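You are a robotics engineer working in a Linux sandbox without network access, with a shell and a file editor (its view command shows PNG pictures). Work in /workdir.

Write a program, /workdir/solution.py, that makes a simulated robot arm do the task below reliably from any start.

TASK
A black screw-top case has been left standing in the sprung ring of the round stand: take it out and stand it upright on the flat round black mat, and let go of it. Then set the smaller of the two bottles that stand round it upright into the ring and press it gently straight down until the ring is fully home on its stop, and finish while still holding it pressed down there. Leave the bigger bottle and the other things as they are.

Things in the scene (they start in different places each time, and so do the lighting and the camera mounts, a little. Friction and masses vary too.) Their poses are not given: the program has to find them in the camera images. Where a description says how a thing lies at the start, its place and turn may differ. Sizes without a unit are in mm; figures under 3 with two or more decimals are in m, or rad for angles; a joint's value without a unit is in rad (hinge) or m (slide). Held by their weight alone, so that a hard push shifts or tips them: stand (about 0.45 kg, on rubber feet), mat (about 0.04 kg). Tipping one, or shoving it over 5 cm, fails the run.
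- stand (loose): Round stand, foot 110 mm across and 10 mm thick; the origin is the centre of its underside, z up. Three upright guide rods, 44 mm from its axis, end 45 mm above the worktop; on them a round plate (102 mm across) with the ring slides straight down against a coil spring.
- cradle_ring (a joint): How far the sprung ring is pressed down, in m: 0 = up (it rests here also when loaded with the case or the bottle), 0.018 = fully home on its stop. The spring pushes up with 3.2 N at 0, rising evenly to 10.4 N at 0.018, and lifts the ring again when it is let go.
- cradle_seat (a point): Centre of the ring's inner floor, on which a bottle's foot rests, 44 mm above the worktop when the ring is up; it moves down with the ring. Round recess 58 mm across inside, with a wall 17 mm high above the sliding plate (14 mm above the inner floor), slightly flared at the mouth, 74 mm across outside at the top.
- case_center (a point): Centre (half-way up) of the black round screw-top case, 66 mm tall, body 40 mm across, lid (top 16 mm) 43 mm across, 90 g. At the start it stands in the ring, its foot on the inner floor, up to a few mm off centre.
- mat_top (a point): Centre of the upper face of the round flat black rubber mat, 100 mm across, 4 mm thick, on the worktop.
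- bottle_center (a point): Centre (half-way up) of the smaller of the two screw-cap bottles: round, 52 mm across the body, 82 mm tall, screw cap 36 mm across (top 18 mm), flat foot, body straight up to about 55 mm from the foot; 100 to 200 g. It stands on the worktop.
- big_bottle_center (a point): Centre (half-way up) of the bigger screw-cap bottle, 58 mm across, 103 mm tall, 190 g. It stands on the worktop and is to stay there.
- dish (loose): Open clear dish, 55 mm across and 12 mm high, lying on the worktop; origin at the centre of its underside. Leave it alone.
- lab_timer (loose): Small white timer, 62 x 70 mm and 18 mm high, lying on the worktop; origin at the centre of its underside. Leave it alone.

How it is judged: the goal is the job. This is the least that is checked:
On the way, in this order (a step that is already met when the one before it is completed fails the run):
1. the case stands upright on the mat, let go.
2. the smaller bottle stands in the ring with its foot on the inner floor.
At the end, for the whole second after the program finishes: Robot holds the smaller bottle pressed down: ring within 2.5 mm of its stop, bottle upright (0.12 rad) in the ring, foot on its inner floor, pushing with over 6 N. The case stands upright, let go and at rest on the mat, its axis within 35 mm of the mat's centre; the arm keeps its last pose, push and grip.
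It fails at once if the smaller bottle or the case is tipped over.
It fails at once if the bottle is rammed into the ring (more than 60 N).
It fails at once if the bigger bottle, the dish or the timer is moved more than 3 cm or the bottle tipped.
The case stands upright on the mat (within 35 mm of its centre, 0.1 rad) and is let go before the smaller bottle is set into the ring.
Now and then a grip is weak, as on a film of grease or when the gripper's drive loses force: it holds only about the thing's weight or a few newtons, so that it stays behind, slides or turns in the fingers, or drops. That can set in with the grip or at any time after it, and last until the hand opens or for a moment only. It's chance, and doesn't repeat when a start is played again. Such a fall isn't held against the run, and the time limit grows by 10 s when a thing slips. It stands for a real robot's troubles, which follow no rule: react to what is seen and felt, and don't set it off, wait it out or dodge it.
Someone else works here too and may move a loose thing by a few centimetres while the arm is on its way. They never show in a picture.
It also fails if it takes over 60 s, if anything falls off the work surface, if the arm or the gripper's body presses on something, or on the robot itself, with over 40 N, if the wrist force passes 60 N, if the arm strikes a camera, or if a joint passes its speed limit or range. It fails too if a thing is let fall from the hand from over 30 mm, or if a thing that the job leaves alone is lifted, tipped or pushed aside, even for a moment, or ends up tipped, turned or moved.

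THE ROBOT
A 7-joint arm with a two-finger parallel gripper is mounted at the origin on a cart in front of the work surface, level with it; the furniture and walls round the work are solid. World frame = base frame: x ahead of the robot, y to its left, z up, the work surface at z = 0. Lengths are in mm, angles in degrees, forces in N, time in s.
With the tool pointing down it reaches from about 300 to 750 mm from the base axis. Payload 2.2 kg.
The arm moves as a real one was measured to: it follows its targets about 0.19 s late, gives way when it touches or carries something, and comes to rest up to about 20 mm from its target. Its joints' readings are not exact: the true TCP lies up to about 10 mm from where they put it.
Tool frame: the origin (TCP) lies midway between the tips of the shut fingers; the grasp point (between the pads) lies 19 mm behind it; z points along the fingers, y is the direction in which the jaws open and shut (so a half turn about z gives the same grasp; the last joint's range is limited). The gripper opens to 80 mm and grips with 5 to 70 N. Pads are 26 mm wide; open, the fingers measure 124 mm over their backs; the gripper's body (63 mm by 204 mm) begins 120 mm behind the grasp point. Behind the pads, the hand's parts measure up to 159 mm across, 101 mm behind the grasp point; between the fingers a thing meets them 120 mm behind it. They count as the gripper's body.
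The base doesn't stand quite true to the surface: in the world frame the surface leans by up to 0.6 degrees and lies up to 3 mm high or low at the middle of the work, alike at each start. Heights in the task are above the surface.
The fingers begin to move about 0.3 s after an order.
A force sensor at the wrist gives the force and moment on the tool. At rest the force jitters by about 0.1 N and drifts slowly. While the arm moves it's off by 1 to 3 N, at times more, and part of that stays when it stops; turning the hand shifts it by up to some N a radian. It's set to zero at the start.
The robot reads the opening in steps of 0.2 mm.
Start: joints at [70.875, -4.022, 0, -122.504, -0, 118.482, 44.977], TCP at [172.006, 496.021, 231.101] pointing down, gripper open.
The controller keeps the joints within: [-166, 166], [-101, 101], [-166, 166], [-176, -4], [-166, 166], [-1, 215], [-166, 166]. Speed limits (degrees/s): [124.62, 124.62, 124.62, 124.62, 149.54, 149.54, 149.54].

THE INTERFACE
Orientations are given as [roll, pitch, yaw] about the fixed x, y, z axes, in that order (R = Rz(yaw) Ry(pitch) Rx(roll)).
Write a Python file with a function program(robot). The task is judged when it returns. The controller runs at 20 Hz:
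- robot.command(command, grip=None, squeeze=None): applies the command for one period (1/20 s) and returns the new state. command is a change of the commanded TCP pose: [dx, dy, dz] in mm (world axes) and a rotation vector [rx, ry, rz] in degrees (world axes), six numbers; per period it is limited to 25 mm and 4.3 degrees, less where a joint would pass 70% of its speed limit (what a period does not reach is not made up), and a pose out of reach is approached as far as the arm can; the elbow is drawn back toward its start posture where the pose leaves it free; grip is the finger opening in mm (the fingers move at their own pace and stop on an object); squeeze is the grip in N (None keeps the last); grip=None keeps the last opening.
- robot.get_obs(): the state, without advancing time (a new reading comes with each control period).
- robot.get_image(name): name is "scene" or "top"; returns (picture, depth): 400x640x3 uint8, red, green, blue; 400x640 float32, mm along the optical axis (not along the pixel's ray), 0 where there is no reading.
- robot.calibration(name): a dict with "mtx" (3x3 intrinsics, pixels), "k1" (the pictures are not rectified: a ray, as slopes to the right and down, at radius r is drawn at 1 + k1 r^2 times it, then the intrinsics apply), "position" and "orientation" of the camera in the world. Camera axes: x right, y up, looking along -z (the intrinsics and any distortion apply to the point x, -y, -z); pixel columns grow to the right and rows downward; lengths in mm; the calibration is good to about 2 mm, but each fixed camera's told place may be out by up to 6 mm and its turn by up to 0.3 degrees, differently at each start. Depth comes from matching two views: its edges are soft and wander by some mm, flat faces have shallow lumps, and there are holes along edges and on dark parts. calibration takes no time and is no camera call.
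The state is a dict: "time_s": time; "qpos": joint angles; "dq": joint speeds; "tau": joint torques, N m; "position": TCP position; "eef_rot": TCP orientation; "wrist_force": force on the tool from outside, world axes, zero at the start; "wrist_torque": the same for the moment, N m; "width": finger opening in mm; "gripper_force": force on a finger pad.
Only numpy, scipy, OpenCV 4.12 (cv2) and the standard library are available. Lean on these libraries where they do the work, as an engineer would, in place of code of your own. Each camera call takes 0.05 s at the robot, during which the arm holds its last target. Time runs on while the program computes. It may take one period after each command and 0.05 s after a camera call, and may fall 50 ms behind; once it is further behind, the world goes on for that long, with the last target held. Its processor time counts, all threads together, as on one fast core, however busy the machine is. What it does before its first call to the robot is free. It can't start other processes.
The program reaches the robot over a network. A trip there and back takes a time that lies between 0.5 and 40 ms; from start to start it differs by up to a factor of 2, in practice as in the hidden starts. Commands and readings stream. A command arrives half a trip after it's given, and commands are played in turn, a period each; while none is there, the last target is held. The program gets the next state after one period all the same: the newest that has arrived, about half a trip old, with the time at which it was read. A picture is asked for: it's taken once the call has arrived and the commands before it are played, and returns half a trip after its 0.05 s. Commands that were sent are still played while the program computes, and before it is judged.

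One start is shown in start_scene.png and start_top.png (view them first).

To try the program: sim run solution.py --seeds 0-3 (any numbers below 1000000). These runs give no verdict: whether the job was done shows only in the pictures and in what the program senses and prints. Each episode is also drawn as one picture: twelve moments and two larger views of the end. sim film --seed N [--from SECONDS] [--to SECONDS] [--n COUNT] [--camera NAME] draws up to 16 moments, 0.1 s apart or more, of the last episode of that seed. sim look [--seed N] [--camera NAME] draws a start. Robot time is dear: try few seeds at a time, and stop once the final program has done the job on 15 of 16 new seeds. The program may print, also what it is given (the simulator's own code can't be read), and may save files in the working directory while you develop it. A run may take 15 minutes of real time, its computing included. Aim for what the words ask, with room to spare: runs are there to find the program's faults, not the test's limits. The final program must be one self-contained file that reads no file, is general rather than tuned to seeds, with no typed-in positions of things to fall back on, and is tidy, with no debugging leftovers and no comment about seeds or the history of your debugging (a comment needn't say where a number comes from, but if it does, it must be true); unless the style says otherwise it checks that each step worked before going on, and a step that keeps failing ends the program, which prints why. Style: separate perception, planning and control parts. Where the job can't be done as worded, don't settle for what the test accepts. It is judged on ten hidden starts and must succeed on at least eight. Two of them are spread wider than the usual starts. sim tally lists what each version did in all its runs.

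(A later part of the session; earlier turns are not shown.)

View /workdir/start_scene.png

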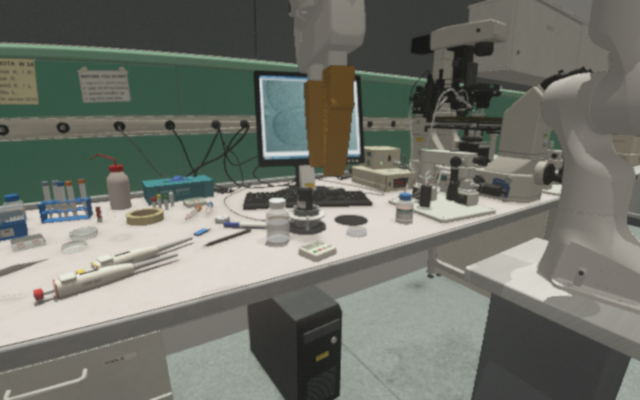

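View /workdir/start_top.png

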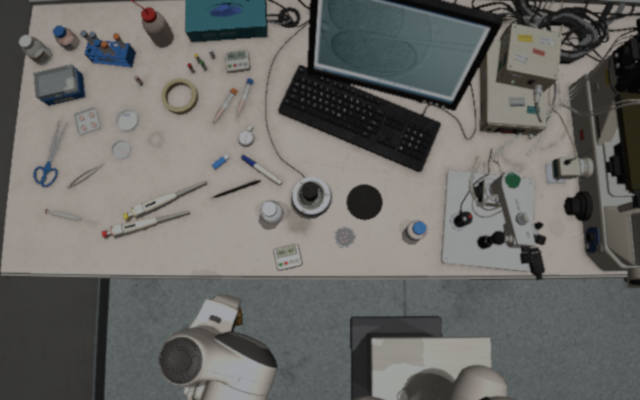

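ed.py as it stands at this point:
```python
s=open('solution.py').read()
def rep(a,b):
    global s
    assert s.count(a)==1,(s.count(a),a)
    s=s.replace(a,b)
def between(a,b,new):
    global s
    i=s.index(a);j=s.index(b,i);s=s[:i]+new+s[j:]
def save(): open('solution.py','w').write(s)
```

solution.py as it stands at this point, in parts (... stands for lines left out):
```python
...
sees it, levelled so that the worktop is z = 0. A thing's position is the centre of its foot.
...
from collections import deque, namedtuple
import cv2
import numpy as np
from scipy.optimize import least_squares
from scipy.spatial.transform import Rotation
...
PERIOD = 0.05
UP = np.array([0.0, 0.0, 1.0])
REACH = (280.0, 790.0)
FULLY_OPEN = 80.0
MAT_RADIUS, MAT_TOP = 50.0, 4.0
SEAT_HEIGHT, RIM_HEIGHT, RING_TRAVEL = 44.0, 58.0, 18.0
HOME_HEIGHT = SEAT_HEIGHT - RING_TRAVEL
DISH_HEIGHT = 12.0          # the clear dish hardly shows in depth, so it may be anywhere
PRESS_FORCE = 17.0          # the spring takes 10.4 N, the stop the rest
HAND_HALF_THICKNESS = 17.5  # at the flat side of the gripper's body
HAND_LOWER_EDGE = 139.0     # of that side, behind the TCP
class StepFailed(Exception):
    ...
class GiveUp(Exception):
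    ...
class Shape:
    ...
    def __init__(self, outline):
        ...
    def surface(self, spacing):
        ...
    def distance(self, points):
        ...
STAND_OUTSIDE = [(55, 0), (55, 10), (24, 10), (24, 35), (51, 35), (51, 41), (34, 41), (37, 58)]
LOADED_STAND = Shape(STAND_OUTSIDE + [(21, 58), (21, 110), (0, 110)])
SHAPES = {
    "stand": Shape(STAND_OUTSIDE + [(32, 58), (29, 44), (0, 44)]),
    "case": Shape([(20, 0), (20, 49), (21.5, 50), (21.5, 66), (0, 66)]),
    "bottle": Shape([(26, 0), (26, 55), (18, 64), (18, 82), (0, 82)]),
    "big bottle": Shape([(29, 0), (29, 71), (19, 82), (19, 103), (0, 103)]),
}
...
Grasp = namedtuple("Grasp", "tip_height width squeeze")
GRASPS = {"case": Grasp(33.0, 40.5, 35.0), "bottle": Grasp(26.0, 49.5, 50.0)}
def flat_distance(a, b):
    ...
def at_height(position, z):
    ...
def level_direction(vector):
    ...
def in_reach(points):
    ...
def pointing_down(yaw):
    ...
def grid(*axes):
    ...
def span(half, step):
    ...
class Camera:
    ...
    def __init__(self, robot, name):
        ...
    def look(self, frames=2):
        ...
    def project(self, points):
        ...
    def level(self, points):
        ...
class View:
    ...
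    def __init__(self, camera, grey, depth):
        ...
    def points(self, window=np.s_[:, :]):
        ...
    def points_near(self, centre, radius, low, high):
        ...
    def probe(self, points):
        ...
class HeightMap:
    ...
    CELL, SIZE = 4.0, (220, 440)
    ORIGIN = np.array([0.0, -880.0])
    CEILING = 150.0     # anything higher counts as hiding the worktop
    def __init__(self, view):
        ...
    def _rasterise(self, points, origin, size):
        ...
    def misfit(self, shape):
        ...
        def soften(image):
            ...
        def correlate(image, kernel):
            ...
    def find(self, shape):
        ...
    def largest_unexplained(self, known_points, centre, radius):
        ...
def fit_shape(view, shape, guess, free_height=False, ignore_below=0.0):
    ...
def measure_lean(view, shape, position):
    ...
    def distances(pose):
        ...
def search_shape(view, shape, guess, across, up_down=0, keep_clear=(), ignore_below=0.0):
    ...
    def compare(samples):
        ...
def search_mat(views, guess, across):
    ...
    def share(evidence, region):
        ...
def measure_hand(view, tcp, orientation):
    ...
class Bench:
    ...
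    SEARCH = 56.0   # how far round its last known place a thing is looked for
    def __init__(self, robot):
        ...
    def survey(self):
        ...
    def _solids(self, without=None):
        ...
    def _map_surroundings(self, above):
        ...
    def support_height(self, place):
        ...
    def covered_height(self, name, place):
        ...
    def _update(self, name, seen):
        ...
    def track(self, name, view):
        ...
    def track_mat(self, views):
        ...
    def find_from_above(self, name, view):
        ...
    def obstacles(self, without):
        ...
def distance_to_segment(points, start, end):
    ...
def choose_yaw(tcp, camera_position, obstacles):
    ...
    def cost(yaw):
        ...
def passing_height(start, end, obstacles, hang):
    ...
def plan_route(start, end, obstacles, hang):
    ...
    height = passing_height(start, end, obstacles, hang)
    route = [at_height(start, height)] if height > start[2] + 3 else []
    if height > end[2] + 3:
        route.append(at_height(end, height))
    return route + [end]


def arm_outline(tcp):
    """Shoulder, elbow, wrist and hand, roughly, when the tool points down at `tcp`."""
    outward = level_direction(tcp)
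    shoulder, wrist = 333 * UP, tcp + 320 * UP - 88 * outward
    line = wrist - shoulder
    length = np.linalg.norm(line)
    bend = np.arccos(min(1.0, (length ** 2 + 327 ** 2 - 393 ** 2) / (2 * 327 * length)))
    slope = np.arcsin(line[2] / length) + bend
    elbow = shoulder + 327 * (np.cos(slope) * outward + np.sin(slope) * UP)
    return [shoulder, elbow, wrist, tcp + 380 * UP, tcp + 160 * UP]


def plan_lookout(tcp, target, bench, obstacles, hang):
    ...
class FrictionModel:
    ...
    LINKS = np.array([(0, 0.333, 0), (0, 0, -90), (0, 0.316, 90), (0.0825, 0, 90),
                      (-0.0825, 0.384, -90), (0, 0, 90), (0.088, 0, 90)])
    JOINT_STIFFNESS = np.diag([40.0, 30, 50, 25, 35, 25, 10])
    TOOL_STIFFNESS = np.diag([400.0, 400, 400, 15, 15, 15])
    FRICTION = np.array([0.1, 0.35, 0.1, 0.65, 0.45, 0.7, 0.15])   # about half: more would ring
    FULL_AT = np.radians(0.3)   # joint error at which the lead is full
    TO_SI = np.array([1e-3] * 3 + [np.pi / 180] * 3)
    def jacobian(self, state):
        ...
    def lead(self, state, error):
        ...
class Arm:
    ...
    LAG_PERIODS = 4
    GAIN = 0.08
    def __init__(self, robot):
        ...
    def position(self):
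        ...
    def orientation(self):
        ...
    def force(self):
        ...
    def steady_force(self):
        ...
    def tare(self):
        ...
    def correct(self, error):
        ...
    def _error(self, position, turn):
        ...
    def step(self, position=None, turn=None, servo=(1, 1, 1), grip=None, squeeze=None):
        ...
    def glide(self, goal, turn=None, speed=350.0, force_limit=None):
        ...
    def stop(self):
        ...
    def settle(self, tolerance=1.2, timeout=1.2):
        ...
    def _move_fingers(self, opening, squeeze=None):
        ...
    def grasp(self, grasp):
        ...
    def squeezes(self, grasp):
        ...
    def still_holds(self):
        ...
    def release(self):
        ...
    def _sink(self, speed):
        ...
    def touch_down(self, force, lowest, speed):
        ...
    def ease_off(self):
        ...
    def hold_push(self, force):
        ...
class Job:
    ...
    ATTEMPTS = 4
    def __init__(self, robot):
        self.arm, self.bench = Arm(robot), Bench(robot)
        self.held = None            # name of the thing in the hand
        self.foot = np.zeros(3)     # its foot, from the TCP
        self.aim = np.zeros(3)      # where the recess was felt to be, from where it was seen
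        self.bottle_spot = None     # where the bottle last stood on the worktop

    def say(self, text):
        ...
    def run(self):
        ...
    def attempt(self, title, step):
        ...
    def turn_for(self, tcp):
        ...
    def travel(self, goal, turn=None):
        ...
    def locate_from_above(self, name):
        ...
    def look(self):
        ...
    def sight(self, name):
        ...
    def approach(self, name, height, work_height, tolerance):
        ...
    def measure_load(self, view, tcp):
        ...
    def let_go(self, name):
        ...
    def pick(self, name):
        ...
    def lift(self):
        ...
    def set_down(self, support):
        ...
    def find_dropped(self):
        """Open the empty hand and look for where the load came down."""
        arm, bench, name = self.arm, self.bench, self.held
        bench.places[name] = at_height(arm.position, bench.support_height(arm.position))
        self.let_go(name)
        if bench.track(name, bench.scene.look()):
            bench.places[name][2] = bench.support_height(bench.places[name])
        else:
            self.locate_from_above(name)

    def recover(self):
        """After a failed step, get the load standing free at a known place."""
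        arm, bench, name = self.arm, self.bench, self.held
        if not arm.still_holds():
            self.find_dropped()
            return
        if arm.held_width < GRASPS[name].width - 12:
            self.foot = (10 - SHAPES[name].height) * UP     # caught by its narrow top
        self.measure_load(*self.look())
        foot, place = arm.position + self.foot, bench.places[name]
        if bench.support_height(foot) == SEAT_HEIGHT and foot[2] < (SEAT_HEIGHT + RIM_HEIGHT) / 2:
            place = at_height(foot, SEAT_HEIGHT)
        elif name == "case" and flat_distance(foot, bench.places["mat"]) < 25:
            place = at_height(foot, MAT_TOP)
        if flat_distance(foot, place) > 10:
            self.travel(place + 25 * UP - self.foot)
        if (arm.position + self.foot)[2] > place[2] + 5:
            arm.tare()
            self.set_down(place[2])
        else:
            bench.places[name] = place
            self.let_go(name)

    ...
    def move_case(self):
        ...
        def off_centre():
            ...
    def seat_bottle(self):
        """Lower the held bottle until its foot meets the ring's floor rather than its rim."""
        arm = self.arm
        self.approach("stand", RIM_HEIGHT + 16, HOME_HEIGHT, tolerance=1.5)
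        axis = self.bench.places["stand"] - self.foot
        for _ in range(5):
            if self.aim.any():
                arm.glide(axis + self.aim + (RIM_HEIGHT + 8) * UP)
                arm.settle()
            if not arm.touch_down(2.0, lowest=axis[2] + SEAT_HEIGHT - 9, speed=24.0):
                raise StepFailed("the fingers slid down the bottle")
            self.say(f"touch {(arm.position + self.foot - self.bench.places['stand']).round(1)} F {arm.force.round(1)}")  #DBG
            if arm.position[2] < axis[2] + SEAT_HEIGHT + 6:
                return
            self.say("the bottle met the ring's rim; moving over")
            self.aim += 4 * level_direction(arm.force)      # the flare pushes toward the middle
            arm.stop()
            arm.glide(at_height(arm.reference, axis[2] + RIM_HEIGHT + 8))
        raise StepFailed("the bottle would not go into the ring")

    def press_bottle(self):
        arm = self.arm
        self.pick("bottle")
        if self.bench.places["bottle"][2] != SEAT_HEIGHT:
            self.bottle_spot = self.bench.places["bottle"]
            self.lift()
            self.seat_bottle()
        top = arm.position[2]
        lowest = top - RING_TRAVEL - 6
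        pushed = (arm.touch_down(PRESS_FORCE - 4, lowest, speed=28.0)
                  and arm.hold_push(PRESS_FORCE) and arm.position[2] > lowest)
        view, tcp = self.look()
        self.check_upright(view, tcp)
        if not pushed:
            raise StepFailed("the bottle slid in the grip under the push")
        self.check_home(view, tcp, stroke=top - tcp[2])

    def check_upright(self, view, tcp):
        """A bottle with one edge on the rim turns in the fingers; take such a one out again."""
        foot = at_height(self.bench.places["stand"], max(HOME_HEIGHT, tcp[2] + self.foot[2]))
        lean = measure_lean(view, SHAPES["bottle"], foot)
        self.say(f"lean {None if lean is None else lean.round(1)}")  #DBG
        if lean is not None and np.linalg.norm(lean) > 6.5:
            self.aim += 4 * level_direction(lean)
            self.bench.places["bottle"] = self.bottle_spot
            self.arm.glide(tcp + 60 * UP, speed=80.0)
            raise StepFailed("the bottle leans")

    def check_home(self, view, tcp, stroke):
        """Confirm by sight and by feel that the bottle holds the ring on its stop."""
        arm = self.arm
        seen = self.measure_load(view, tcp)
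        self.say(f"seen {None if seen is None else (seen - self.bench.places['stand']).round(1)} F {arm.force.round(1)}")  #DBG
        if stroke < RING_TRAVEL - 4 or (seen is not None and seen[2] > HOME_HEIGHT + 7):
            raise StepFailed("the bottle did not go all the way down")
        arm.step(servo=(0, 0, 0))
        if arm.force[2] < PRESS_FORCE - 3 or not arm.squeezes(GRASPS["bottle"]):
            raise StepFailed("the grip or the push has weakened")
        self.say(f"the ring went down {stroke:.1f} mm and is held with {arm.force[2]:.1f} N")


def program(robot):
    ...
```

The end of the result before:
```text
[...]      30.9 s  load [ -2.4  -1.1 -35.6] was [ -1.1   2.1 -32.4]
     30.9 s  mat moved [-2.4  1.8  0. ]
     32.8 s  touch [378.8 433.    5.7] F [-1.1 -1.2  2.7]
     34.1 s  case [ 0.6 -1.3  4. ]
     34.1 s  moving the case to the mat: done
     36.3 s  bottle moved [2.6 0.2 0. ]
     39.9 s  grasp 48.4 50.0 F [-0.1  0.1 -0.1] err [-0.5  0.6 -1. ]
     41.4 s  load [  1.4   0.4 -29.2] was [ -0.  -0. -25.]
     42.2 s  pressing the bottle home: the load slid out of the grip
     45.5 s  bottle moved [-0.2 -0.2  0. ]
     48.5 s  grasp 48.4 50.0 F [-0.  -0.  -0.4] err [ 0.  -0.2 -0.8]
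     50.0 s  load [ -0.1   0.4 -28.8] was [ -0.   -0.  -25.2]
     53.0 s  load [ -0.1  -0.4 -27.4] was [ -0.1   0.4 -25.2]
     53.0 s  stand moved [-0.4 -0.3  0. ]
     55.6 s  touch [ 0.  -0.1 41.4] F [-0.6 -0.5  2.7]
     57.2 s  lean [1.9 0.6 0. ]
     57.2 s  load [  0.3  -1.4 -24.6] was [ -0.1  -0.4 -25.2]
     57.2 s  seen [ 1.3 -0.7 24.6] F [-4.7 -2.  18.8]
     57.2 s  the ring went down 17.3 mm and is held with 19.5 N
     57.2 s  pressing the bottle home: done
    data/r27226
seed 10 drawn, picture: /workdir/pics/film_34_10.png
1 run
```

```bash
cd /workdir; python3 - <<'E'
from ed import *
rep("lowest = top - RING_TRAVEL - 6","lowest = min(top, SEAT_HEIGHT - self.foot[2]) - RING_TRAVEL - 6")
save()
E
sed -i 's/\[-5,4,0\]/[-7,5,0]/g' fA.txt; cat solution.py fA.txt rec.txt > faultA.py; sim run faultA.py --seeds 15 | grep -vE "lined|hand \[|weight" | tail -22; sim film --seed 10 --from 9.5 --to 22 --n 8 --camera top
```

View /workdir/pics/film_34_10.png

```text
     30.6 s  touch [-5.9 -5.9 54.9] F [-0.6 -0.8  2.9]
     30.6 s  the bottle met the ring's rim; moving over
     32.2 s  touch [-7.2 -8.7 55.1] F [-0.2 -0.6  3.1]
     32.2 s  the bottle met the ring's rim; moving over
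     34.5 s  touch [ -9.4 -12.5  55.1] F [-0.7 -0.4  2.7]
     34.5 s  the bottle met the ring's rim; moving over
     36.1 s  touch [-12.4 -14.4  54.9] F [-0.5 -0.3  2.9]
     36.1 s  the bottle met the ring's rim; moving over
     36.4 s  pressing the bottle home: the bottle would not go into the ring
     37.3 s  load [ -0.7  -1.4 -28.3] was [ -0.6  -1.  -26.9]
     42.1 s  touch [567.9 316.8   0. ] F [-0.9 -0.9  5.5]
     44.5 s  bottle moved [-1.  -0.2  0. ]
     47.7 s  grasp 48.4 50.0 F [ 0.1 -0.1 -0.1] err [-0.8  1.1 -0.6]
     49.1 s  load [  0.3  -0.3 -28.5] was [ -0.   -0.  -25.4]
     52.2 s  load [  1.2  -2.  -26.1] was [  0.3  -0.3 -25.4]
     52.2 s  stand moved [ 0.  -0.1  0. ]
     57.1 s  touch [-15.2 -16.5  54.9] F [-0.6 -0.4  2.9]
     57.1 s  the bottle met the ring's rim; moving over
     59.3 s  touch [-19.4 -19.3  55.2] F [-0.3 -0.6  2.4]
     59.3 s  the bottle met the ring's rim; moving over
seed 15 drawn, picture: /workdir/pics/film_35_15.png
1 run
picture: /workdir/pics/part_0_10.png
```

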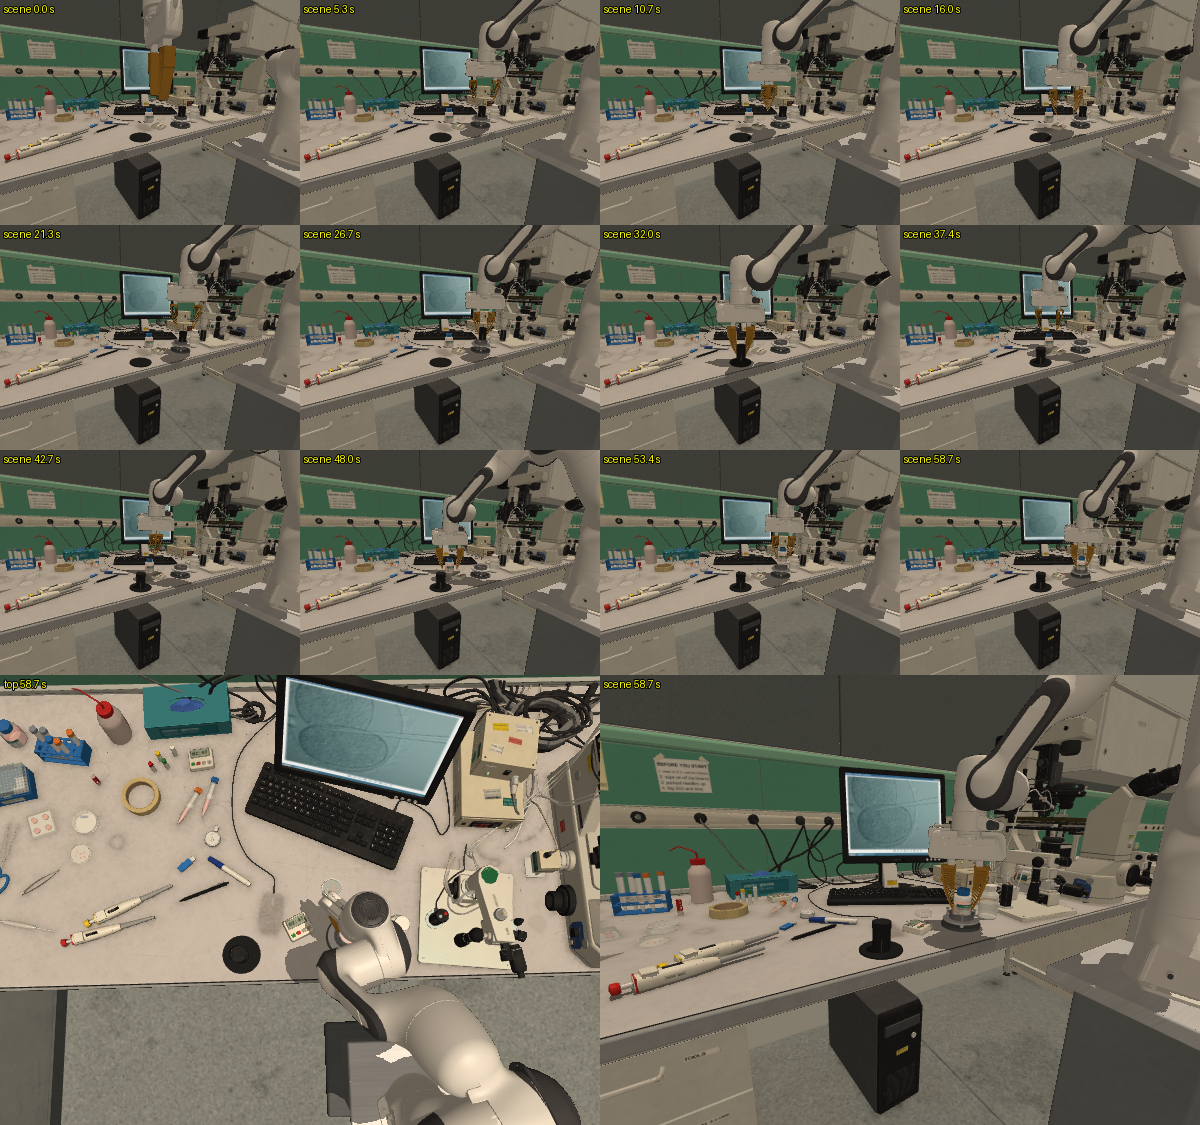

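```bash
cd /workdir; python3 - <<'E'
from ed import *
rep("def arm_outline(tcp):",'''def next_aim(missed, force, tcp):
    """The next offset from the ring's seen centre to try, after touching its rim at `missed`."""
    angles = np.radians(np.arange(0, 360, 15))
    options = 5.5 * np.c_[np.cos(angles), np.sin(angles), np.zeros_like(angles)]
    # The flare pushes toward the middle; any touch also drags the hand a little toward the base.
    hint = at_height(force, 0) + 0.25 * force[2] * level_direction(tcp)
    novelty = np.min([flat_distance(options, aim) for aim in missed], axis=0)
    return options[np.argmax(novelty + options @ level_direction(hint) / 5)]


def arm_outline(tcp):''')
rep('''        for _ in range(5):
            if self.aim.any():''','''        missed = []
        for _ in range(7):
            if self.aim.any():''')
rep('''            self.aim += 4 * level_direction(arm.force)      # the flare pushes toward the middle
''','''            missed.append(self.aim)
            self.aim = next_aim(missed, arm.force, arm.position)
''')
rep("self.aim += 4 * level_direction(lean)","self.aim = 5 * level_direction(lean)")
rep('''        raise StepFailed("the bottle would not go''','''        self.aim = np.zeros(3)
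        raise StepFailed("the bottle would not go''')
between("        bench.places[name] = at_height(arm.position, bench.support_height","    def recover",'''        below = at_height(arm.position, bench.support_height(arm.position))
        bench.places[name] = below
        self.let_go(name)
        view = bench.scene.look()
        for guess in (at_height(bench.places["stand"], SEAT_HEIGHT), below):
            bench.places[name] = guess
            if bench.track(name, view):
                bench.places[name][2] = bench.support_height(bench.places[name])
                return
        self.locate_from_above(name)

''')
save()
E
cat solution.py fA.txt rec.txt > faultA.py; sim run faultA.py --seeds 15 | grep -vE "lined|hand \[|weight" | tail -22
```

```text
     11.5 s  mat moved [-6.   4.5  0. ]
     13.4 s  touch [407.8 102.7   4.9] F [-1.1 -0.4  3.1]
     14.8 s  case [ 0.1 -2.8  4. ]
     14.8 s  moving the case to the mat: done
     17.2 s  bottle moved [ 2.5 -0.6  0. ]
     21.1 s  grasp 50.2 5.3 F [ 0.1 -0.1 -0. ] err [ 0.1 -1.2  1. ]
     21.1 s  the grip on the bottle is weak; gripping again
     22.8 s  grasp 47.7 36.6 F [0.  0.1 0.1] err [ 0.2 -1.2  1. ]
     24.3 s  load [ -1.7   0.3 -31.4] was [ -0.  -0. -27.]
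     27.3 s  load [ -0.6  -1.4 -27.4] was [ -1.7   0.3 -27. ]
     27.3 s  stand moved [-0.2 -0.1  0. ]
     30.3 s  touch [-1.1 -0.5 54.9] F [ 0.4 -1.   2.3]
     30.3 s  the bottle met the ring's rim; moving over
     32.7 s  touch [ 5.8 -3.4 48.8] F [ 1.3 -1.2  2.1]
     34.9 s  lean [ 1.8 -1.6  0. ]
     34.9 s  load [ -1.3  -2.5 -23.9] was [ -0.6  -1.4 -27. ]
     34.9 s  seen [ 5.2 -4.  24.1] F [-3.  -1.7 17.4]
     34.9 s  the ring went down 27.8 mm and is held with 17.0 N
     34.9 s  pressing the bottle home: done
    data/r26311
seed 15 drawn, picture: /workdir/pics/film_36_15.png
1 run
```

```bash
cd /workdir; sed -i 's/the ring went down {stroke:.1f} mm and is held with/pressed down {stroke:.1f} mm from first touch, held with/' solution.py; cp solution.py dbg_solution.py; sed -i '/#DBG/d' solution.py; awk 'length>100{print FILENAME": "FNR}' solution.py; sed -n '/^class Bench/,/^class Job/p' solution.py; sim run solution.py --seeds 100-107 | grep -v "surveying the bench: done"
```

```text
class Bench:
    """Where the things are, kept up to date from both cameras."""
    SEARCH = 56.0   # how far round its last known place a thing is looked for

    def __init__(self, robot):
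        self.top, self.scene = Camera(robot, "top"), Camera(robot, "scene")
        self.places = {}
        self.clutter = self.worktop = None

    def survey(self):
        """Find all things, and bring both cameras into the bench frame."""
        above, side = self.top.look(3), self.scene.look(2)
        for view in (above, side):
            points = view.points()
            view.camera.level(points[in_reach(points) & (points[:, 0] > REACH[0])])
        heights = HeightMap(above)
        places, shifts = {}, []
        for name in ("stand", "bottle", "big bottle"):
            place = heights.find(LOADED_STAND if name == "stand" else SHAPES[name])
            place = None if place is None else fit_shape(above, SHAPES[name], place)
            if place is None:
                if name == "big bottle":
                    continue    # it is then avoided as clutter
                raise StepFailed(f"the {name} was not found")
            places[name] = place
            seen = search_shape(side, SHAPES[name], place, 28)
            if seen is not None:
                shifts.append(seen - place)
        if not shifts:
            raise StepFailed("the two cameras do not show the same things")
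        shift = np.median(shifts, axis=0)
        self.top.position += shift
        self.places = {name: place + shift for name, place in places.items()}
        self.places["case"] = at_height(self.places["stand"], SEAT_HEIGHT)
        self.places["mat"] = search_mat([above], self.places["stand"], 500)
        if self.places["mat"] is None:
            raise StepFailed("the mat was not found")
        self._map_surroundings(above)

    def _solids(self, without=None):
        return [(place, SHAPES[name]) for name, place in self.places.items()
                if name in SHAPES and name != without]

    def _map_surroundings(self, above):
        """Keep points of the free worktop, and of all that stands on it but is not tracked."""
        points = above.points()
        points = points[(points[:, 0] > REACH[0]) & (flat_distance(points, [0, 0]) < 950)]
        for place, shape in self._solids():
            points = points[flat_distance(points, place) > shape.radius + 15]
        self.worktop = points[np.abs(points[:, 2]) < 5][::10]
        self.clutter = points[points[:, 2] > 9][::2]

    def support_height(self, place):
        """The height of what a thing would stand on at this place."""
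        if flat_distance(place, self.places["stand"]) < 25:
            return SEAT_HEIGHT
        return MAT_TOP if flat_distance(place, self.places["mat"]) < MAT_RADIUS else 0.0

    def covered_height(self, name, place):
        """Up to what height the ring could be mistaken for a thing at this place."""
        return RIM_HEIGHT if name != "stand" and self.support_height(place) == SEAT_HEIGHT else 0.0

    def _update(self, name, seen):
        """Note a sighting. What stands in the ring goes along with the stand."""
        if seen is None:
            return False
        if name == "stand":
            for other in GRASPS:
                if self.places[other][2] == SEAT_HEIGHT:
                    self.places[other] = self.places[other] + seen - self.places[name]
        self.places[name] = seen
        return True

    def track(self, name, view):
        """Update a thing's place from a scene view; False if it is not seen near its last place."""
        others = [(place, shape.radius) for place, shape in self._solids()
                  if flat_distance(place, self.places[name]) > shape.radius]
        seen = search_shape(view, SHAPES[name], self.places[name], self.SEARCH, keep_clear=others,
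                            ignore_below=self.covered_height(name, self.places[name]))
        return self._update(name, seen)

    def track_mat(self, views):
        return self._update("mat", search_mat(views, self.places["mat"], 1.5 * self.SEARCH))

    def find_from_above(self, name, view):
        """Update a thing's place from a top view, however far it has moved; False if not seen."""
        if name == "mat":
            return self.track_mat([view])
        heights, shape = HeightMap(view), SHAPES[name]
        if name == "stand":
            place = heights.find(shape)
            return place is not None and self._update(name, fit_shape(view, shape, place))
        lump = heights.largest_unexplained(self.obstacles(without=name), self.places[name], 250)
        if lump is None:
            return False
        top = np.percentile(lump[:, 2], 85)
        place = lump[lump[:, 2] > top - 12].mean(axis=0)
        place[2] = self.support_height(place)
        if top < place[2] + shape.height - 12:
            raise GiveUp(f"the {name} has fallen over")
        return self._update(name, place)

    def obstacles(self, without):
        """Surface points of everything but one thing."""
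        return np.vstack([self.clutter]
                         + [shape.points + place for place, shape in self._solids(without)])


# ------------------------------------------------------------------------------------------------
# Planning
# ------------------------------------------------------------------------------------------------

def distance_to_segment(points, start, end):
    line = end - start
    along = np.clip((points - start) @ line / max(line @ line, 1e-9), 0, 1)
    return np.linalg.norm(points - start - along[:, None] * line, axis=1)


def choose_yaw(tcp, camera_position, obstacles):
    """The yaw that best shows the hand's flat side to the camera while clearing the obstacles."""
    facing = np.degrees(np.arctan2(*(tcp - camera_position)[1::-1]))
    bearing = np.degrees(np.arctan2(tcp[1], tcp[0]))
    near = obstacles[(flat_distance(obstacles, tcp) < 180) & (obstacles[:, 2] > tcp[2] - 8)] - tcp
    half_width = np.interp(near[:, 2], [0, 38, 100, 120, 130], [46, 62, 80, 80, 104])
    half_thickness = np.interp(near[:, 2], [120, 130], [13, 35])

    def cost(yaw):
        x, y, _ = np.abs(near @ pointing_down(yaw).as_matrix()).T
        gap = np.maximum(x - half_thickness, y - half_width).min(initial=np.inf)
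        return abs(yaw - facing) + 8 * max(0.0, 15 - gap)

    # The last joint stands at about bearing + 45 - yaw.
    return min((yaw for yaw in facing + span(90, 5) if abs(bearing + 45 - yaw) < 155), key=cost)


def passing_height(start, end, obstacles, hang):
    """The lowest TCP height for a level move, with a load hanging `hang` below the TCP."""
    aside = distance_to_segment(obstacles[:, :2], start[:2], end[:2])
    # The open fingers and the body widen upwards, so things further aside may be taller.
    underside = np.interp(aside, [45, 55, 72, 90, 115, 116], [-hang, 0, 38, 130, 130, 1000])
    return max(hang + DISH_HEIGHT, (obstacles[:, 2] - underside).max()) + 15


def plan_route(start, end, obstacles, hang):
    """Waypoints that pass over everything on the way but keep a load as low as they can."""
    if flat_distance(start, end) < 15:
        return [end]
    height = passing_height(start, end, obstacles, hang)
    route = [at_height(start, height)] if height > start[2] + 3 else []
    if height > end[2] + 3:
        route.append(at_height(end, height))
    return route + [end]


def next_aim(missed, force, tcp):
    """The next offset from the ring's seen centre to try, after touching its rim at `missed`."""
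    angles = np.radians(np.arange(0, 360, 15))
    options = 5.5 * np.c_[np.cos(angles), np.sin(angles), np.zeros_like(angles)]
    # The flare pushes toward the middle; any touch also drags the hand a little toward the base.
    hint = at_height(force, 0) + 0.25 * force[2] * level_direction(tcp)
    novelty = np.min([flat_distance(options, aim) for aim in missed], axis=0)
    return options[np.argmax(novelty + options @ level_direction(hint) / 5)]


def arm_outline(tcp):
    """Shoulder, elbow, wrist and hand, roughly, when the tool points down at `tcp`."""
    outward = level_direction(tcp)
    shoulder, wrist = 333 * UP, tcp + 320 * UP - 88 * outward
    line = wrist - shoulder
    length = np.linalg.norm(line)
    bend = np.arccos(min(1.0, (length ** 2 + 327 ** 2 - 393 ** 2) / (2 * 327 * length)))
    slope = np.arcsin(line[2] / length) + bend
    elbow = shoulder + 327 * (np.cos(slope) * outward + np.sin(slope) * UP)
    return [shoulder, elbow, wrist, tcp + 380 * UP, tcp + 160 * UP]


def plan_lookout(tcp, target, bench, obstacles, hang):
    """A place near `tcp`, over free worktop, where the arm does not hide `target` from above."""
    sight = target + np.linspace(0, 0.7, 30)[:, None] * (bench.top.position - target)
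    options = []
    for place in tcp + grid(span(320, 40), span(320, 40), [0.0]).reshape(-1, 3):
        if (not 340 < flat_distance(place, [0, 0]) < 700
                or flat_distance(bench.worktop, place).min() > 15):
            continue
        place[2] = max(place[2], passing_height(tcp, place, obstacles, hang))
        joints = arm_outline(place)
        gap = min(distance_to_segment(sight, a, b).min() for a, b in zip(joints, joints[1:]))
        cost = flat_distance(place, tcp) + 3 * (place[2] - tcp[2]) + 10 * max(0.0, 140 - gap)
        options.append((cost, place))
    return min(options, key=lambda option: option[0])[1]


# ------------------------------------------------------------------------------------------------
# Control
# ------------------------------------------------------------------------------------------------

class FrictionModel:
    """The arm as springs in joint and tool space, with dry friction in the joints (SI units)."""
    # Modified Denavit-Hartenberg a, d and alpha of each joint.
    LINKS = np.array([(0, 0.333, 0), (0, 0, -90), (0, 0.316, 90), (0.0825, 0, 90),
                      (-0.0825, 0.384, -90), (0, 0, 90), (0.088, 0, 90)])
    JOINT_STIFFNESS = np.diag([40.0, 30, 50, 25, 35, 25, 10])
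    TOOL_STIFFNESS = np.diag([400.0, 400, 400, 15, 15, 15])
    FRICTION = np.array([0.1, 0.35, 0.1, 0.65, 0.45, 0.7, 0.15])   # about half: more would ring
    FULL_AT = np.radians(0.3)   # joint error at which the lead is full
    TO_SI = np.array([1e-3] * 3 + [np.pi / 180] * 3)

    def jacobian(self, state):
        turns = Rotation.from_euler("XZ", np.c_[self.LINKS[:, 2], state["qpos"]], degrees=True)
        frame, origin, axes, origins = np.eye(3), np.zeros(3), [], []
        for (a, d, _), turn in zip(self.LINKS, turns.as_matrix()):
            origin = origin + frame @ ([a, 0, 0] + d * turn[:, 2])
            frame = frame @ turn
            axes.append(frame[:, 2])
            origins.append(origin)
        return np.c_[np.cross(axes, state["position"] / 1000 - np.array(origins)), axes].T

    def lead(self, state, error):
        """The offset of the target that overcomes friction in working off a pose error."""
        jacobian = self.jacobian(state)
        joint_error = np.linalg.pinv(jacobian) @ (error * self.TO_SI)
        torque = self.FRICTION * np.clip(joint_error / self.FULL_AT, -1, 1)
        stiffness = self.JOINT_STIFFNESS + jacobian.T @ self.TOOL_STIFFNESS @ jacobian
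        return jacobian @ np.linalg.solve(stiffness, torque) / self.TO_SI


class Arm:
    """Follows a reference pose, leading against friction and integrating away the sag."""
    LAG_PERIODS = 4
    GAIN = 0.08

    def __init__(self, robot):
        self.robot = robot
        self.state = robot.get_obs()
        self.offset = np.zeros(3)   # bench frame minus the arm's own frame
        self.reference, self.reference_turn = self.position, self.orientation
        self.trail = deque([(self.reference, self.reference_turn)] * (self.LAG_PERIODS + 1),
                           maxlen=self.LAG_PERIODS + 1)
        self.forces = deque([self.state["wrist_force"]], maxlen=4)
        self.zero_force = np.zeros(3)
        self.held_width = None
        self.friction, self.lead = FrictionModel(), np.zeros(6)

    @property
    def position(self):
        return self.state["position"] + self.offset

    @property
    def orientation(self):
        return Rotation.from_euler("xyz", self.state["eef_rot"], degrees=True)

    @property
    def force(self):
        return np.mean(list(self.forces)[-2:], axis=0) - self.zero_force

    @property
    def steady_force(self):
        return np.mean(self.forces, axis=0) - self.zero_force

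    def tare(self):
        self.zero_force = np.mean(self.forces, axis=0)

    def correct(self, error):
        """Take note that the hand is `error` away from where it was believed to be."""
        self.offset = self.offset + error
        self.reference = self.reference + error

    def _error(self, position, turn):
        return np.r_[position - self.state["position"],
                     (turn * self.orientation.inv()).as_rotvec(degrees=True)]

    def step(self, position=None, turn=None, servo=(1, 1, 1), grip=None, squeeze=None):
        """One period. `servo` marks the axes on which the tracking error is worked off."""
        position = self.reference if position is None else position
        turn = self.reference_turn if turn is None else turn
        move = np.r_[position - self.reference,
                     (turn * self.reference_turn.inv()).as_rotvec(degrees=True)]
        servo = np.r_[servo, [max(servo)] * 3]
        if servo.any():
            # In fast motion the error is mostly lag, and is left alone.
            speed = np.linalg.norm(position - self.offset - self.trail[0][0]) / (5 * PERIOD)
            gain = self.GAIN / (1 + (speed / 50) ** 2 + move[3:] @ move[3:])
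            move += gain * servo * np.clip(self._error(*self.trail[0]), -8, 8)
            lead = self.friction.lead(self.state, self._error(position - self.offset, turn))
            change = 0.6 * (lead - self.lead)
            self.lead += change
            move += change
        self.state = self.robot.command(move, grip=grip, squeeze=squeeze)
        self.reference, self.reference_turn = position, turn
        self.trail.append((position - self.offset, turn))
        self.forces.append(self.state["wrist_force"])
        if self.held_width is not None and self.state["width"] < self.held_width - 6:
            self.held_width = None
            raise StepFailed("the load slid out of the grip")

    def glide(self, goal, turn=None, speed=350.0, force_limit=None):
        """Move smoothly along a line. Returns False if the force limit stopped the move."""
        start, start_turn = self.reference, self.reference_turn
        twist = np.zeros(3) if turn is None else (turn * start_turn.inv()).as_rotvec(degrees=True)
        length = np.linalg.norm(goal - start)
        duration = np.pi / 2 * max(length / speed, np.sqrt(length / 600),
                                   np.linalg.norm(twist) / 80)
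        periods = int(duration / PERIOD) + 1
        for k in range(1, periods + 1):
            share = (1 - np.cos(np.pi * k / periods)) / 2
            self.step(start + share * (goal - start),
                      Rotation.from_rotvec(share * twist, degrees=True) * start_turn)
            if force_limit is not None and np.linalg.norm(self.force) > force_limit:
                self.stop()
                return False
        return True

    def stop(self):
        """Pull the reference back to where the arm is."""
        self.trail.extend([(self.state["position"], self.reference_turn)] * self.trail.maxlen)
        self.step(self.position)

    def settle(self, tolerance=1.2, timeout=1.2):
        """Wait until the arm rests at the reference."""
        for k in range(round(timeout / PERIOD)):
            before = self.position
            self.step()
            if (k >= self.LAG_PERIODS and np.linalg.norm(self.position - before) < 0.25
                    and np.abs(self.position - self.reference).max() < tolerance):
                return

    def _move_fingers(self, opening, squeeze=None):
        widths = []
        for _ in range(36):
            self.step(servo=(0, 0, 0), grip=opening, squeeze=squeeze)
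            widths.append(self.state["width"])
            if abs(widths[-1] - opening) < 2 or (len(widths) > 11 and np.ptp(widths[-4:]) < 0.3):
                break
        return widths[-1]

    def grasp(self, grasp):
        """Shut the fingers; True if they stop at the expected opening."""
        width = self._move_fingers(0.0, grasp.squeeze)
        if abs(width - grasp.width) < 3.5:
            self.held_width = width
        return self.held_width is not None

    def squeezes(self, grasp):
        """Whether the pads press about as hard as they were told to."""
        return self.state["gripper_force"] > 0.7 * grasp.squeeze

    def still_holds(self):
        """Stop, let the fingers come to rest, and tell whether anything is left between them."""
        self.held_width = None
        self.ease_off()
        width = self._move_fingers(0.0)
        if width > 15:
            self.held_width = width
        return self.held_width is not None

    def release(self):
        self.held_width = None
        self._move_fingers(FULLY_OPEN)

    def _sink(self, speed):
        """One period downward, giving way to side forces."""
        size = np.hypot(*self.force[:2])
        give = level_direction(self.force) * np.clip(0.15 * (size - 1.2), 0, 0.5)
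        self.step(self.reference + give - speed * PERIOD * UP, servo=(size < 1.5, size < 1.5, 0))

    def touch_down(self, force, lowest, speed):
        """Go down until the push reaches `force`; False if the TCP passes `lowest` first."""
        while self.force[2] < force:
            if self.position[2] < lowest or self.reference[2] < lowest - 40:
                return False
            self._sink(speed)
        return True

    def ease_off(self):
        """Rise until the hand no longer pushes down."""
        for _ in range(40):
            if self.force[2] < 1.5:
                break
            self._sink(-np.clip(8 * self.force[2], 15, 50))
        self.stop()

    def hold_push(self, force):
        """Bring the downward push to `force`; False if it does not come to rest there."""
        heights = deque(maxlen=6)
        for _ in range(50):
            self._sink(np.clip(4 * (force - self.force[2]), -15, 15))
            heights.append(self.position[2])
            if len(heights) == 6 and np.ptp(heights) < 0.3 and abs(self.force[2] - force) < 1.2:
                return True
        return False


# ------------------------------------------------------------------------------------------------
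# The job
# ------------------------------------------------------------------------------------------------

class Job:
seed 100: ran (30.01 s, 0.35 s of it while the program computed)
  peaks (forces smoothed over 0.04 s; joint_speed as a share of its limit): {'wrist_N': 18.25, 'joint_speed': 0.4}
  printed:
     14.3 s  moving the case to the mat: done
     28.7 s  pressed down 17.5 mm from first touch, held with 17.1 N
     28.7 s  pressing the bottle home: done
seed 101: ran (29.19 s, 0.32 s of it while the program computed)
  peaks (forces smoothed over 0.04 s; joint_speed as a share of its limit): {'wrist_N': 16.54, 'joint_speed': 0.45}
  printed:
     15.2 s  moving the case to the mat: done
     27.9 s  pressed down 17.5 mm from first touch, held with 17.8 N
     27.9 s  pressing the bottle home: done
seed 102: ran (33.65 s, 0.34 s of it while the program computed)
  peaks (forces smoothed over 0.04 s; joint_speed as a share of its limit): {'wrist_N': 18.73, 'joint_speed': 0.32}; upsets: ['mat was moved 26 mm at 9.4 s']
  printed:
     12.0 s  the mat has moved
     17.1 s  moving the case to the mat: done
     32.3 s  pressed down 17.6 mm from first touch, held with 17.0 N
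     32.3 s  pressing the bottle home: done
seed 103: ran (33.95 s, 0.34 s of it while the program computed)
  peaks (forces smoothed over 0.04 s; joint_speed as a share of its limit): {'wrist_N': 16.88, 'joint_speed': 0.38}; upsets: ['mat was moved 18 mm at 2.6 s']
  printed:
     11.3 s  the mat has moved
     16.2 s  moving the case to the mat: done
     32.6 s  pressed down 18.7 mm from first touch, held with 17.7 N
     32.6 s  pressing the bottle home: done
seed 104: ran (29.75 s, 0.23 s of it while the program computed)
  peaks (forces smoothed over 0.04 s; joint_speed as a share of its limit): {'wrist_N': 17.74, 'joint_speed': 0.3}
  printed:
     14.9 s  moving the case to the mat: done
     28.4 s  pressed down 17.8 mm from first touch, held with 18.6 N
     28.4 s  pressing the bottle home: done
seed 105: ran (39.83 s, 0.33 s of it while the program computed)
  peaks (forces smoothed over 0.04 s; joint_speed as a share of its limit): {'wrist_N': 16.85, 'joint_speed': 0.37}; upsets: ['mat was moved 29 mm at 2.1 s']
  printed:
     11.1 s  the mat has moved
     15.8 s  moving the case to the mat: done
     22.7 s  pressing the bottle home: the load slid out of the grip
     38.5 s  pressed down 17.9 mm from first touch, held with 17.8 N
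     38.5 s  pressing the bottle home: done
seed 106: ran (30.01 s, 0.25 s of it while the program computed)
  peaks (forces smoothed over 0.04 s; joint_speed as a share of its limit): {'wrist_N': 17.29, 'joint_speed': 0.3}
  printed:
     15.1 s  moving the case to the mat: done
     28.7 s  pressed down 17.4 mm from first touch, held with 18.7 N
     28.7 s  pressing the bottle home: done
seed 107: ran (31.1 s, 0.31 s of it while the program computed)
  peaks (forces smoothed over 0.04 s; joint_speed as a share of its limit): {'wrist_N': 19.15, 'joint_speed': 0.41}
  printed:
     15.5 s  moving the case to the mat: done
     29.8 s  pressed down 17.4 mm from first touch, held with 16.9 N
     29.8 s  pressing the bottle home: done
seed 100 drawn, picture: /workdir/pics/film_44_100.png
seed 101 drawn, picture: /workdir/pics/film_44_101.png
seed 102 drawn, picture: /workdir/pics/film_44_102.png
seed 103 drawn, picture: /workdir/pics/film_44_103.png
seed 104 drawn, picture: /workdir/pics/film_44_104.png
seed 105 drawn, picture: /workdir/pics/film_44_105.png
seed 106 drawn, picture: /workdir/pics/film_44_106.png
seed 107 drawn, picture: /workdir/pics/film_44_107.png
8 run
```

```bash
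cd /workdir; sim run solution.py --seeds 108-115 | grep -vE "surveying the bench: done|drawn"; python3 - <<'E'
import cv2,glob,numpy as np
o=[]
for s in range(100,116):
    im=cv2.imread(sorted(glob.glob(f'pics/film_*_{s}.png'))[-1])
    a=np.hstack([cv2.resize(im[810:1000,190:450],None,fx=1.2,fy=1.2),cv2.resize(im[855:969,815:1005],None,fx=2,fy=2,interpolation=2)]);cv2.putText(a,str(s),(4,20),0,.7,(0,0,255),2);o.append(a)
o+=[o[0]*0]*2
cv2.imwrite('a.png',np.vstack([np.hstack(o[i:i+3]) for i in range(0,18,3)]))
E
sim tally | tail -20
```

View /workdir/a.png

```text
seed 108: ran (32.79 s, 0.25 s of it while the program computed)
  peaks (forces smoothed over 0.04 s; joint_speed as a share of its limit): {'wrist_N': 18.6, 'joint_speed': 0.29}; upsets: ['mat was moved 27 mm at 1.8 s']
  printed:
     11.0 s  the mat has moved
     15.9 s  moving the case to the mat: done
     21.8 s  the grip on the bottle is weak; gripping again
     31.5 s  pressed down 17.5 mm from first touch, held with 17.2 N
     31.5 s  pressing the bottle home: done
seed 109: ran (31.82 s, 0.24 s of it while the program computed)
  peaks (forces smoothed over 0.04 s; joint_speed as a share of its limit): {'wrist_N': 18.08, 'joint_speed': 0.36}
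  printed:
     16.2 s  moving the case to the mat: done
     30.5 s  pressed down 19.5 mm from first touch, held with 19.1 N
     30.5 s  pressing the bottle home: done
seed 110: ran (40.61 s, 0.27 s of it while the program computed)
  peaks (forces smoothed over 0.04 s; joint_speed as a share of its limit): {'wrist_N': 17.14, 'joint_speed': 0.41}
  printed:
     15.4 s  moving the case to the mat: done
     22.4 s  pressing the bottle home: the load slid out of the grip
     29.9 s  the grip on the bottle is weak; gripping again
     39.3 s  pressed down 17.8 mm from first touch, held with 18.4 N
     39.3 s  pressing the bottle home: done
seed 111: ran (29.13 s, 0.27 s of it while the program computed)
  peaks (forces smoothed over 0.04 s; joint_speed as a share of its limit): {'wrist_N': 18.01, 'joint_speed': 0.48}
  printed:
     14.3 s  moving the case to the mat: done
     27.8 s  pressed down 17.5 mm from first touch, held with 18.6 N
     27.8 s  pressing the bottle home: done
seed 112: ran (36.41 s, 0.29 s of it while the program computed)
  peaks (forces smoothed over 0.04 s; joint_speed as a share of its limit): {'wrist_N': 18.57, 'joint_speed': 0.3}
  printed:
     12.2 s  moving aside to see the mat from above
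     20.3 s  moving the case to the mat: done
     35.1 s  pressed down 17.7 mm from first touch, held with 17.1 N
     35.1 s  pressing the bottle home: done
seed 113: ran (28.53 s, 0.3 s of it while the program computed)
  peaks (forces smoothed over 0.04 s; joint_speed as a share of its limit): {'wrist_N': 19.01, 'joint_speed': 0.34}
  printed:
     14.2 s  moving the case to the mat: done
     27.2 s  pressed down 17.5 mm from first touch, held with 17.0 N
     27.2 s  pressing the bottle home: done
seed 114: ran (28.98 s, 0.31 s of it while the program computed)
  peaks (forces smoothed over 0.04 s; joint_speed as a share of its limit): {'wrist_N': 18.92, 'joint_speed': 0.32}
  printed:
     14.6 s  moving the case to the mat: done
     27.7 s  pressed down 17.3 mm from first touch, held with 19.4 N
     27.7 s  pressing the bottle home: done
seed 115: ran (30.29 s, 0.3 s of it while the program computed)
  peaks (forces smoothed over 0.04 s; joint_speed as a share of its limit): {'wrist_N': 17.8, 'joint_speed': 0.55}
  printed:
     14.7 s  moving the case to the mat: done
     29.0 s  pressed down 17.6 mm from first touch, held with 17.9 N
     29.0 s  pressing the bottle home: done
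8 run
versions 1-5: 25 runs
version 6, faultA.py: 1 runs, on seeds 14; peak wrist force 5 N, highest fall 0 mm, largest shift of a thing to be left alone 0 mm
version 7, faultB.py: 1 runs, on seeds 11; peak wrist force 2 N, highest fall 79 mm, largest shift of a thing to be left alone 1 mm
version 8, faultC.py: 1 runs, on seeds 12; peak wrist force 4 N, highest fall 0 mm, largest shift of a thing to be left alone 0 mm
version 9, faultA.py: 1 runs, on seeds 14; peak wrist force 18 N, highest fall 0 mm, largest shift of a thing to be left alone 0 mm
version 10, faultC.py: 1 runs, on seeds 12; peak wrist force 20 N, highest fall 1 mm, largest shift of a thing to be left alone 0 mm
version 11, faultA.py: 1 runs, on seeds 13; peak wrist force 20 N, highest fall 0 mm, largest shift of a thing to be left alone 0 mm
version 12, faultB.py: 1 runs, on seeds 11; peak wrist force 3 N, highest fall 661 mm, largest shift of a thing to be left alone 0 mm
version 13, faultA.py: 1 runs, on seeds 13; peak wrist force 17 N, highest fall 0 mm, largest shift of a thing to be left alone 0 mm
version 14, faultB.py: 1 runs, on seeds 10; peak wrist force 19 N, highest fall 17 mm, largest shift of a thing to be left alone 0 mm
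version 15, faultA.py: 1 runs, on seeds 15; peak wrist force 7 N, highest fall 0 mm, largest shift of a thing to be left alone 0 mm
version 16, faultA.py: 1 runs, on seeds 15; peak wrist force 18 N, highest fall 0 mm, largest shift of a thing to be left alone 0 mm
version 17, solution.py as it stands: 16 runs, on seeds 100-115; peak wrist force 19 N, highest fall 0 mm, largest shift of a thing to be left alone 0 mm
```

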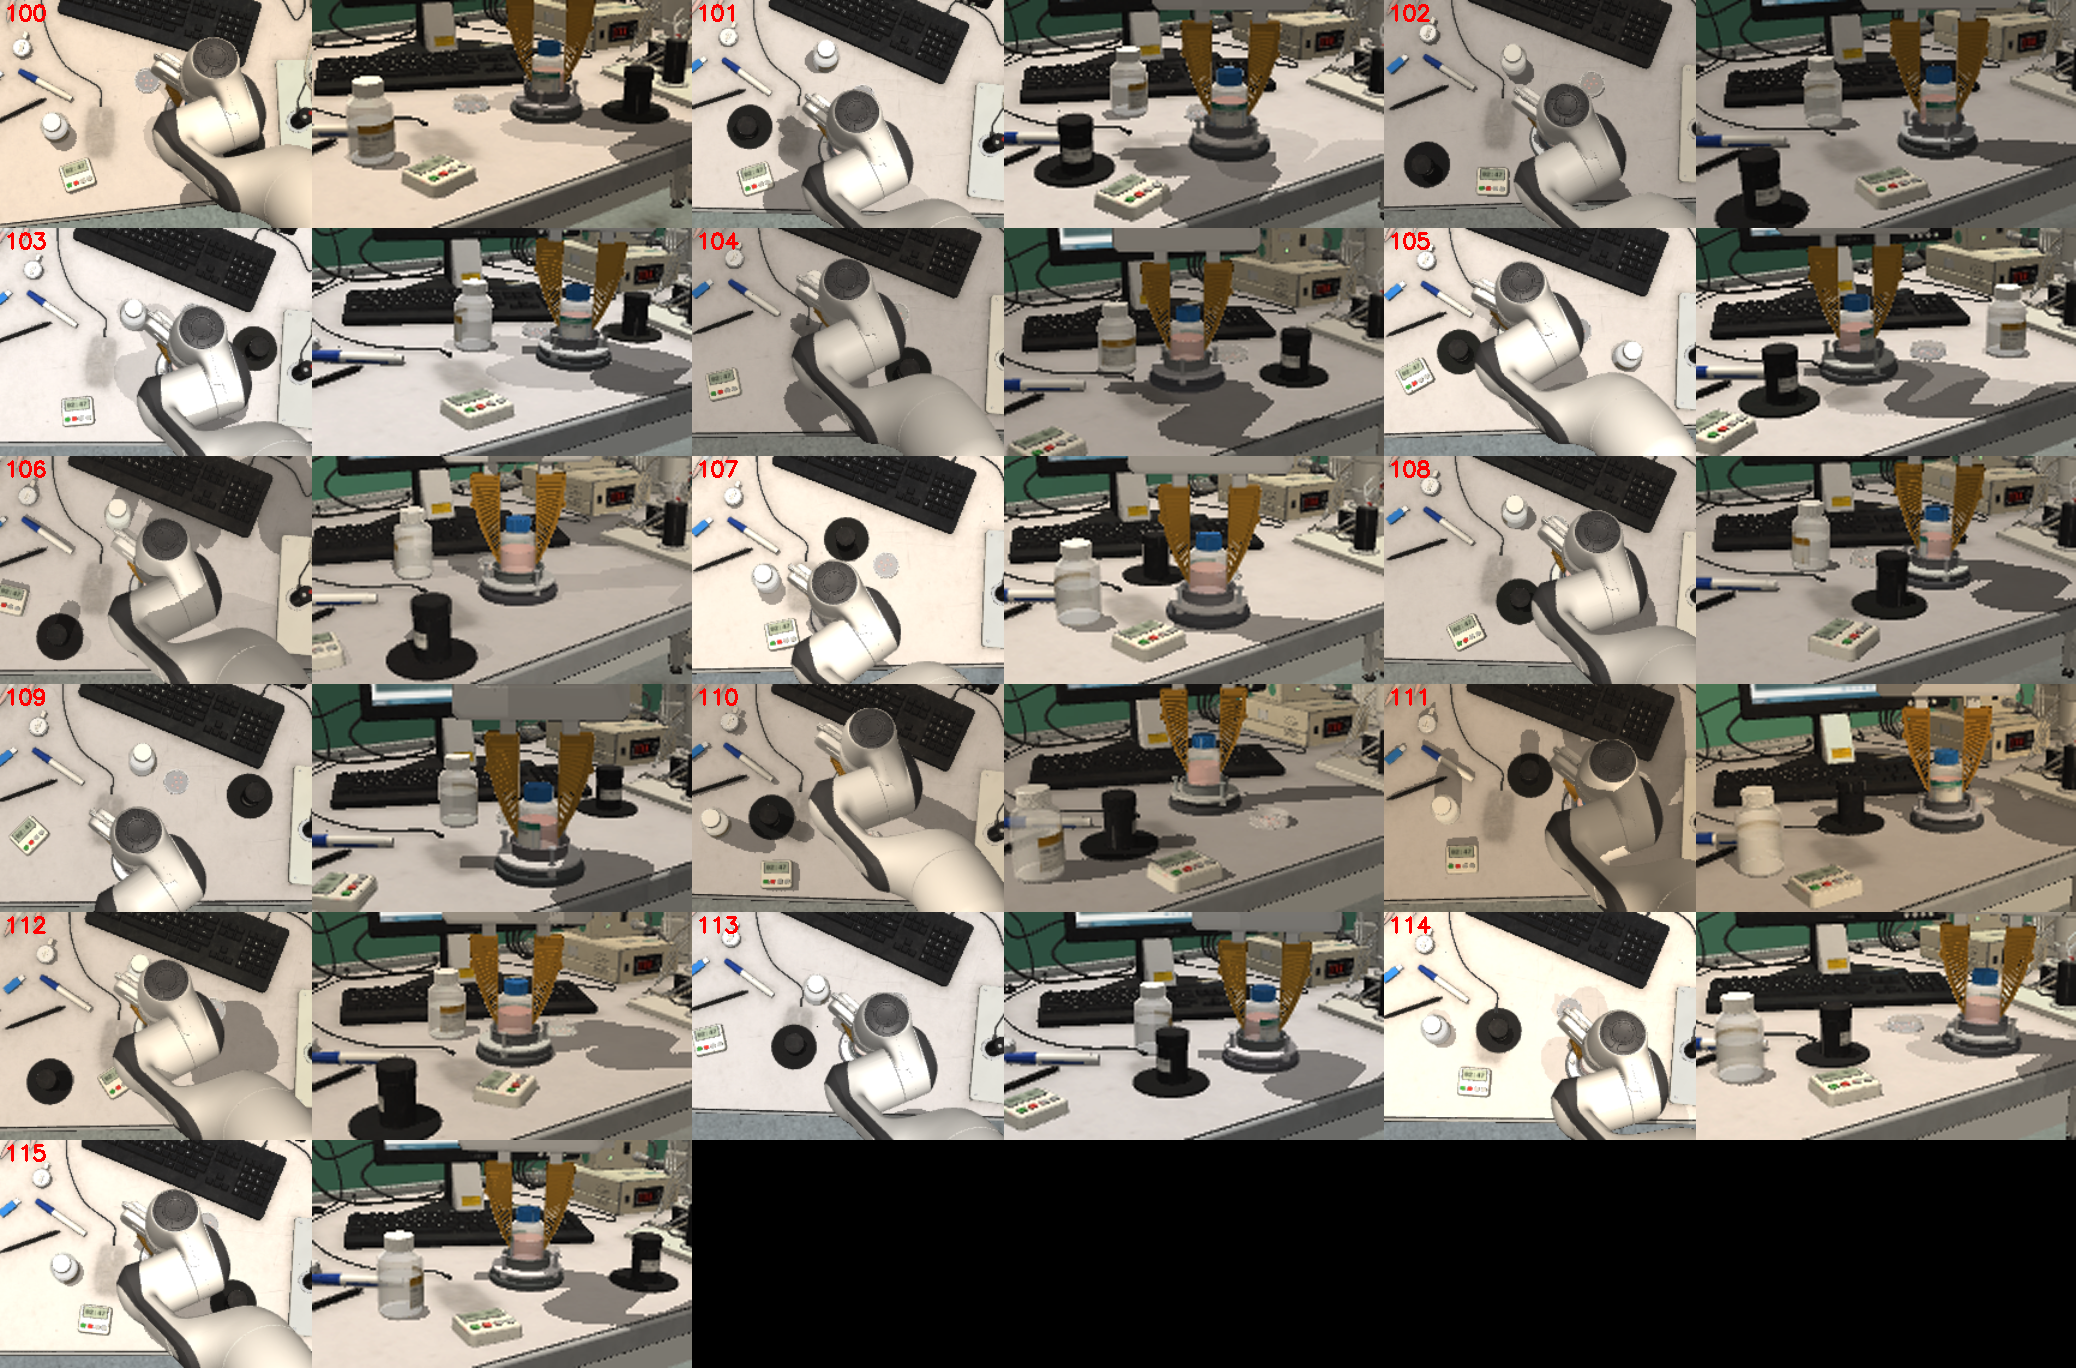

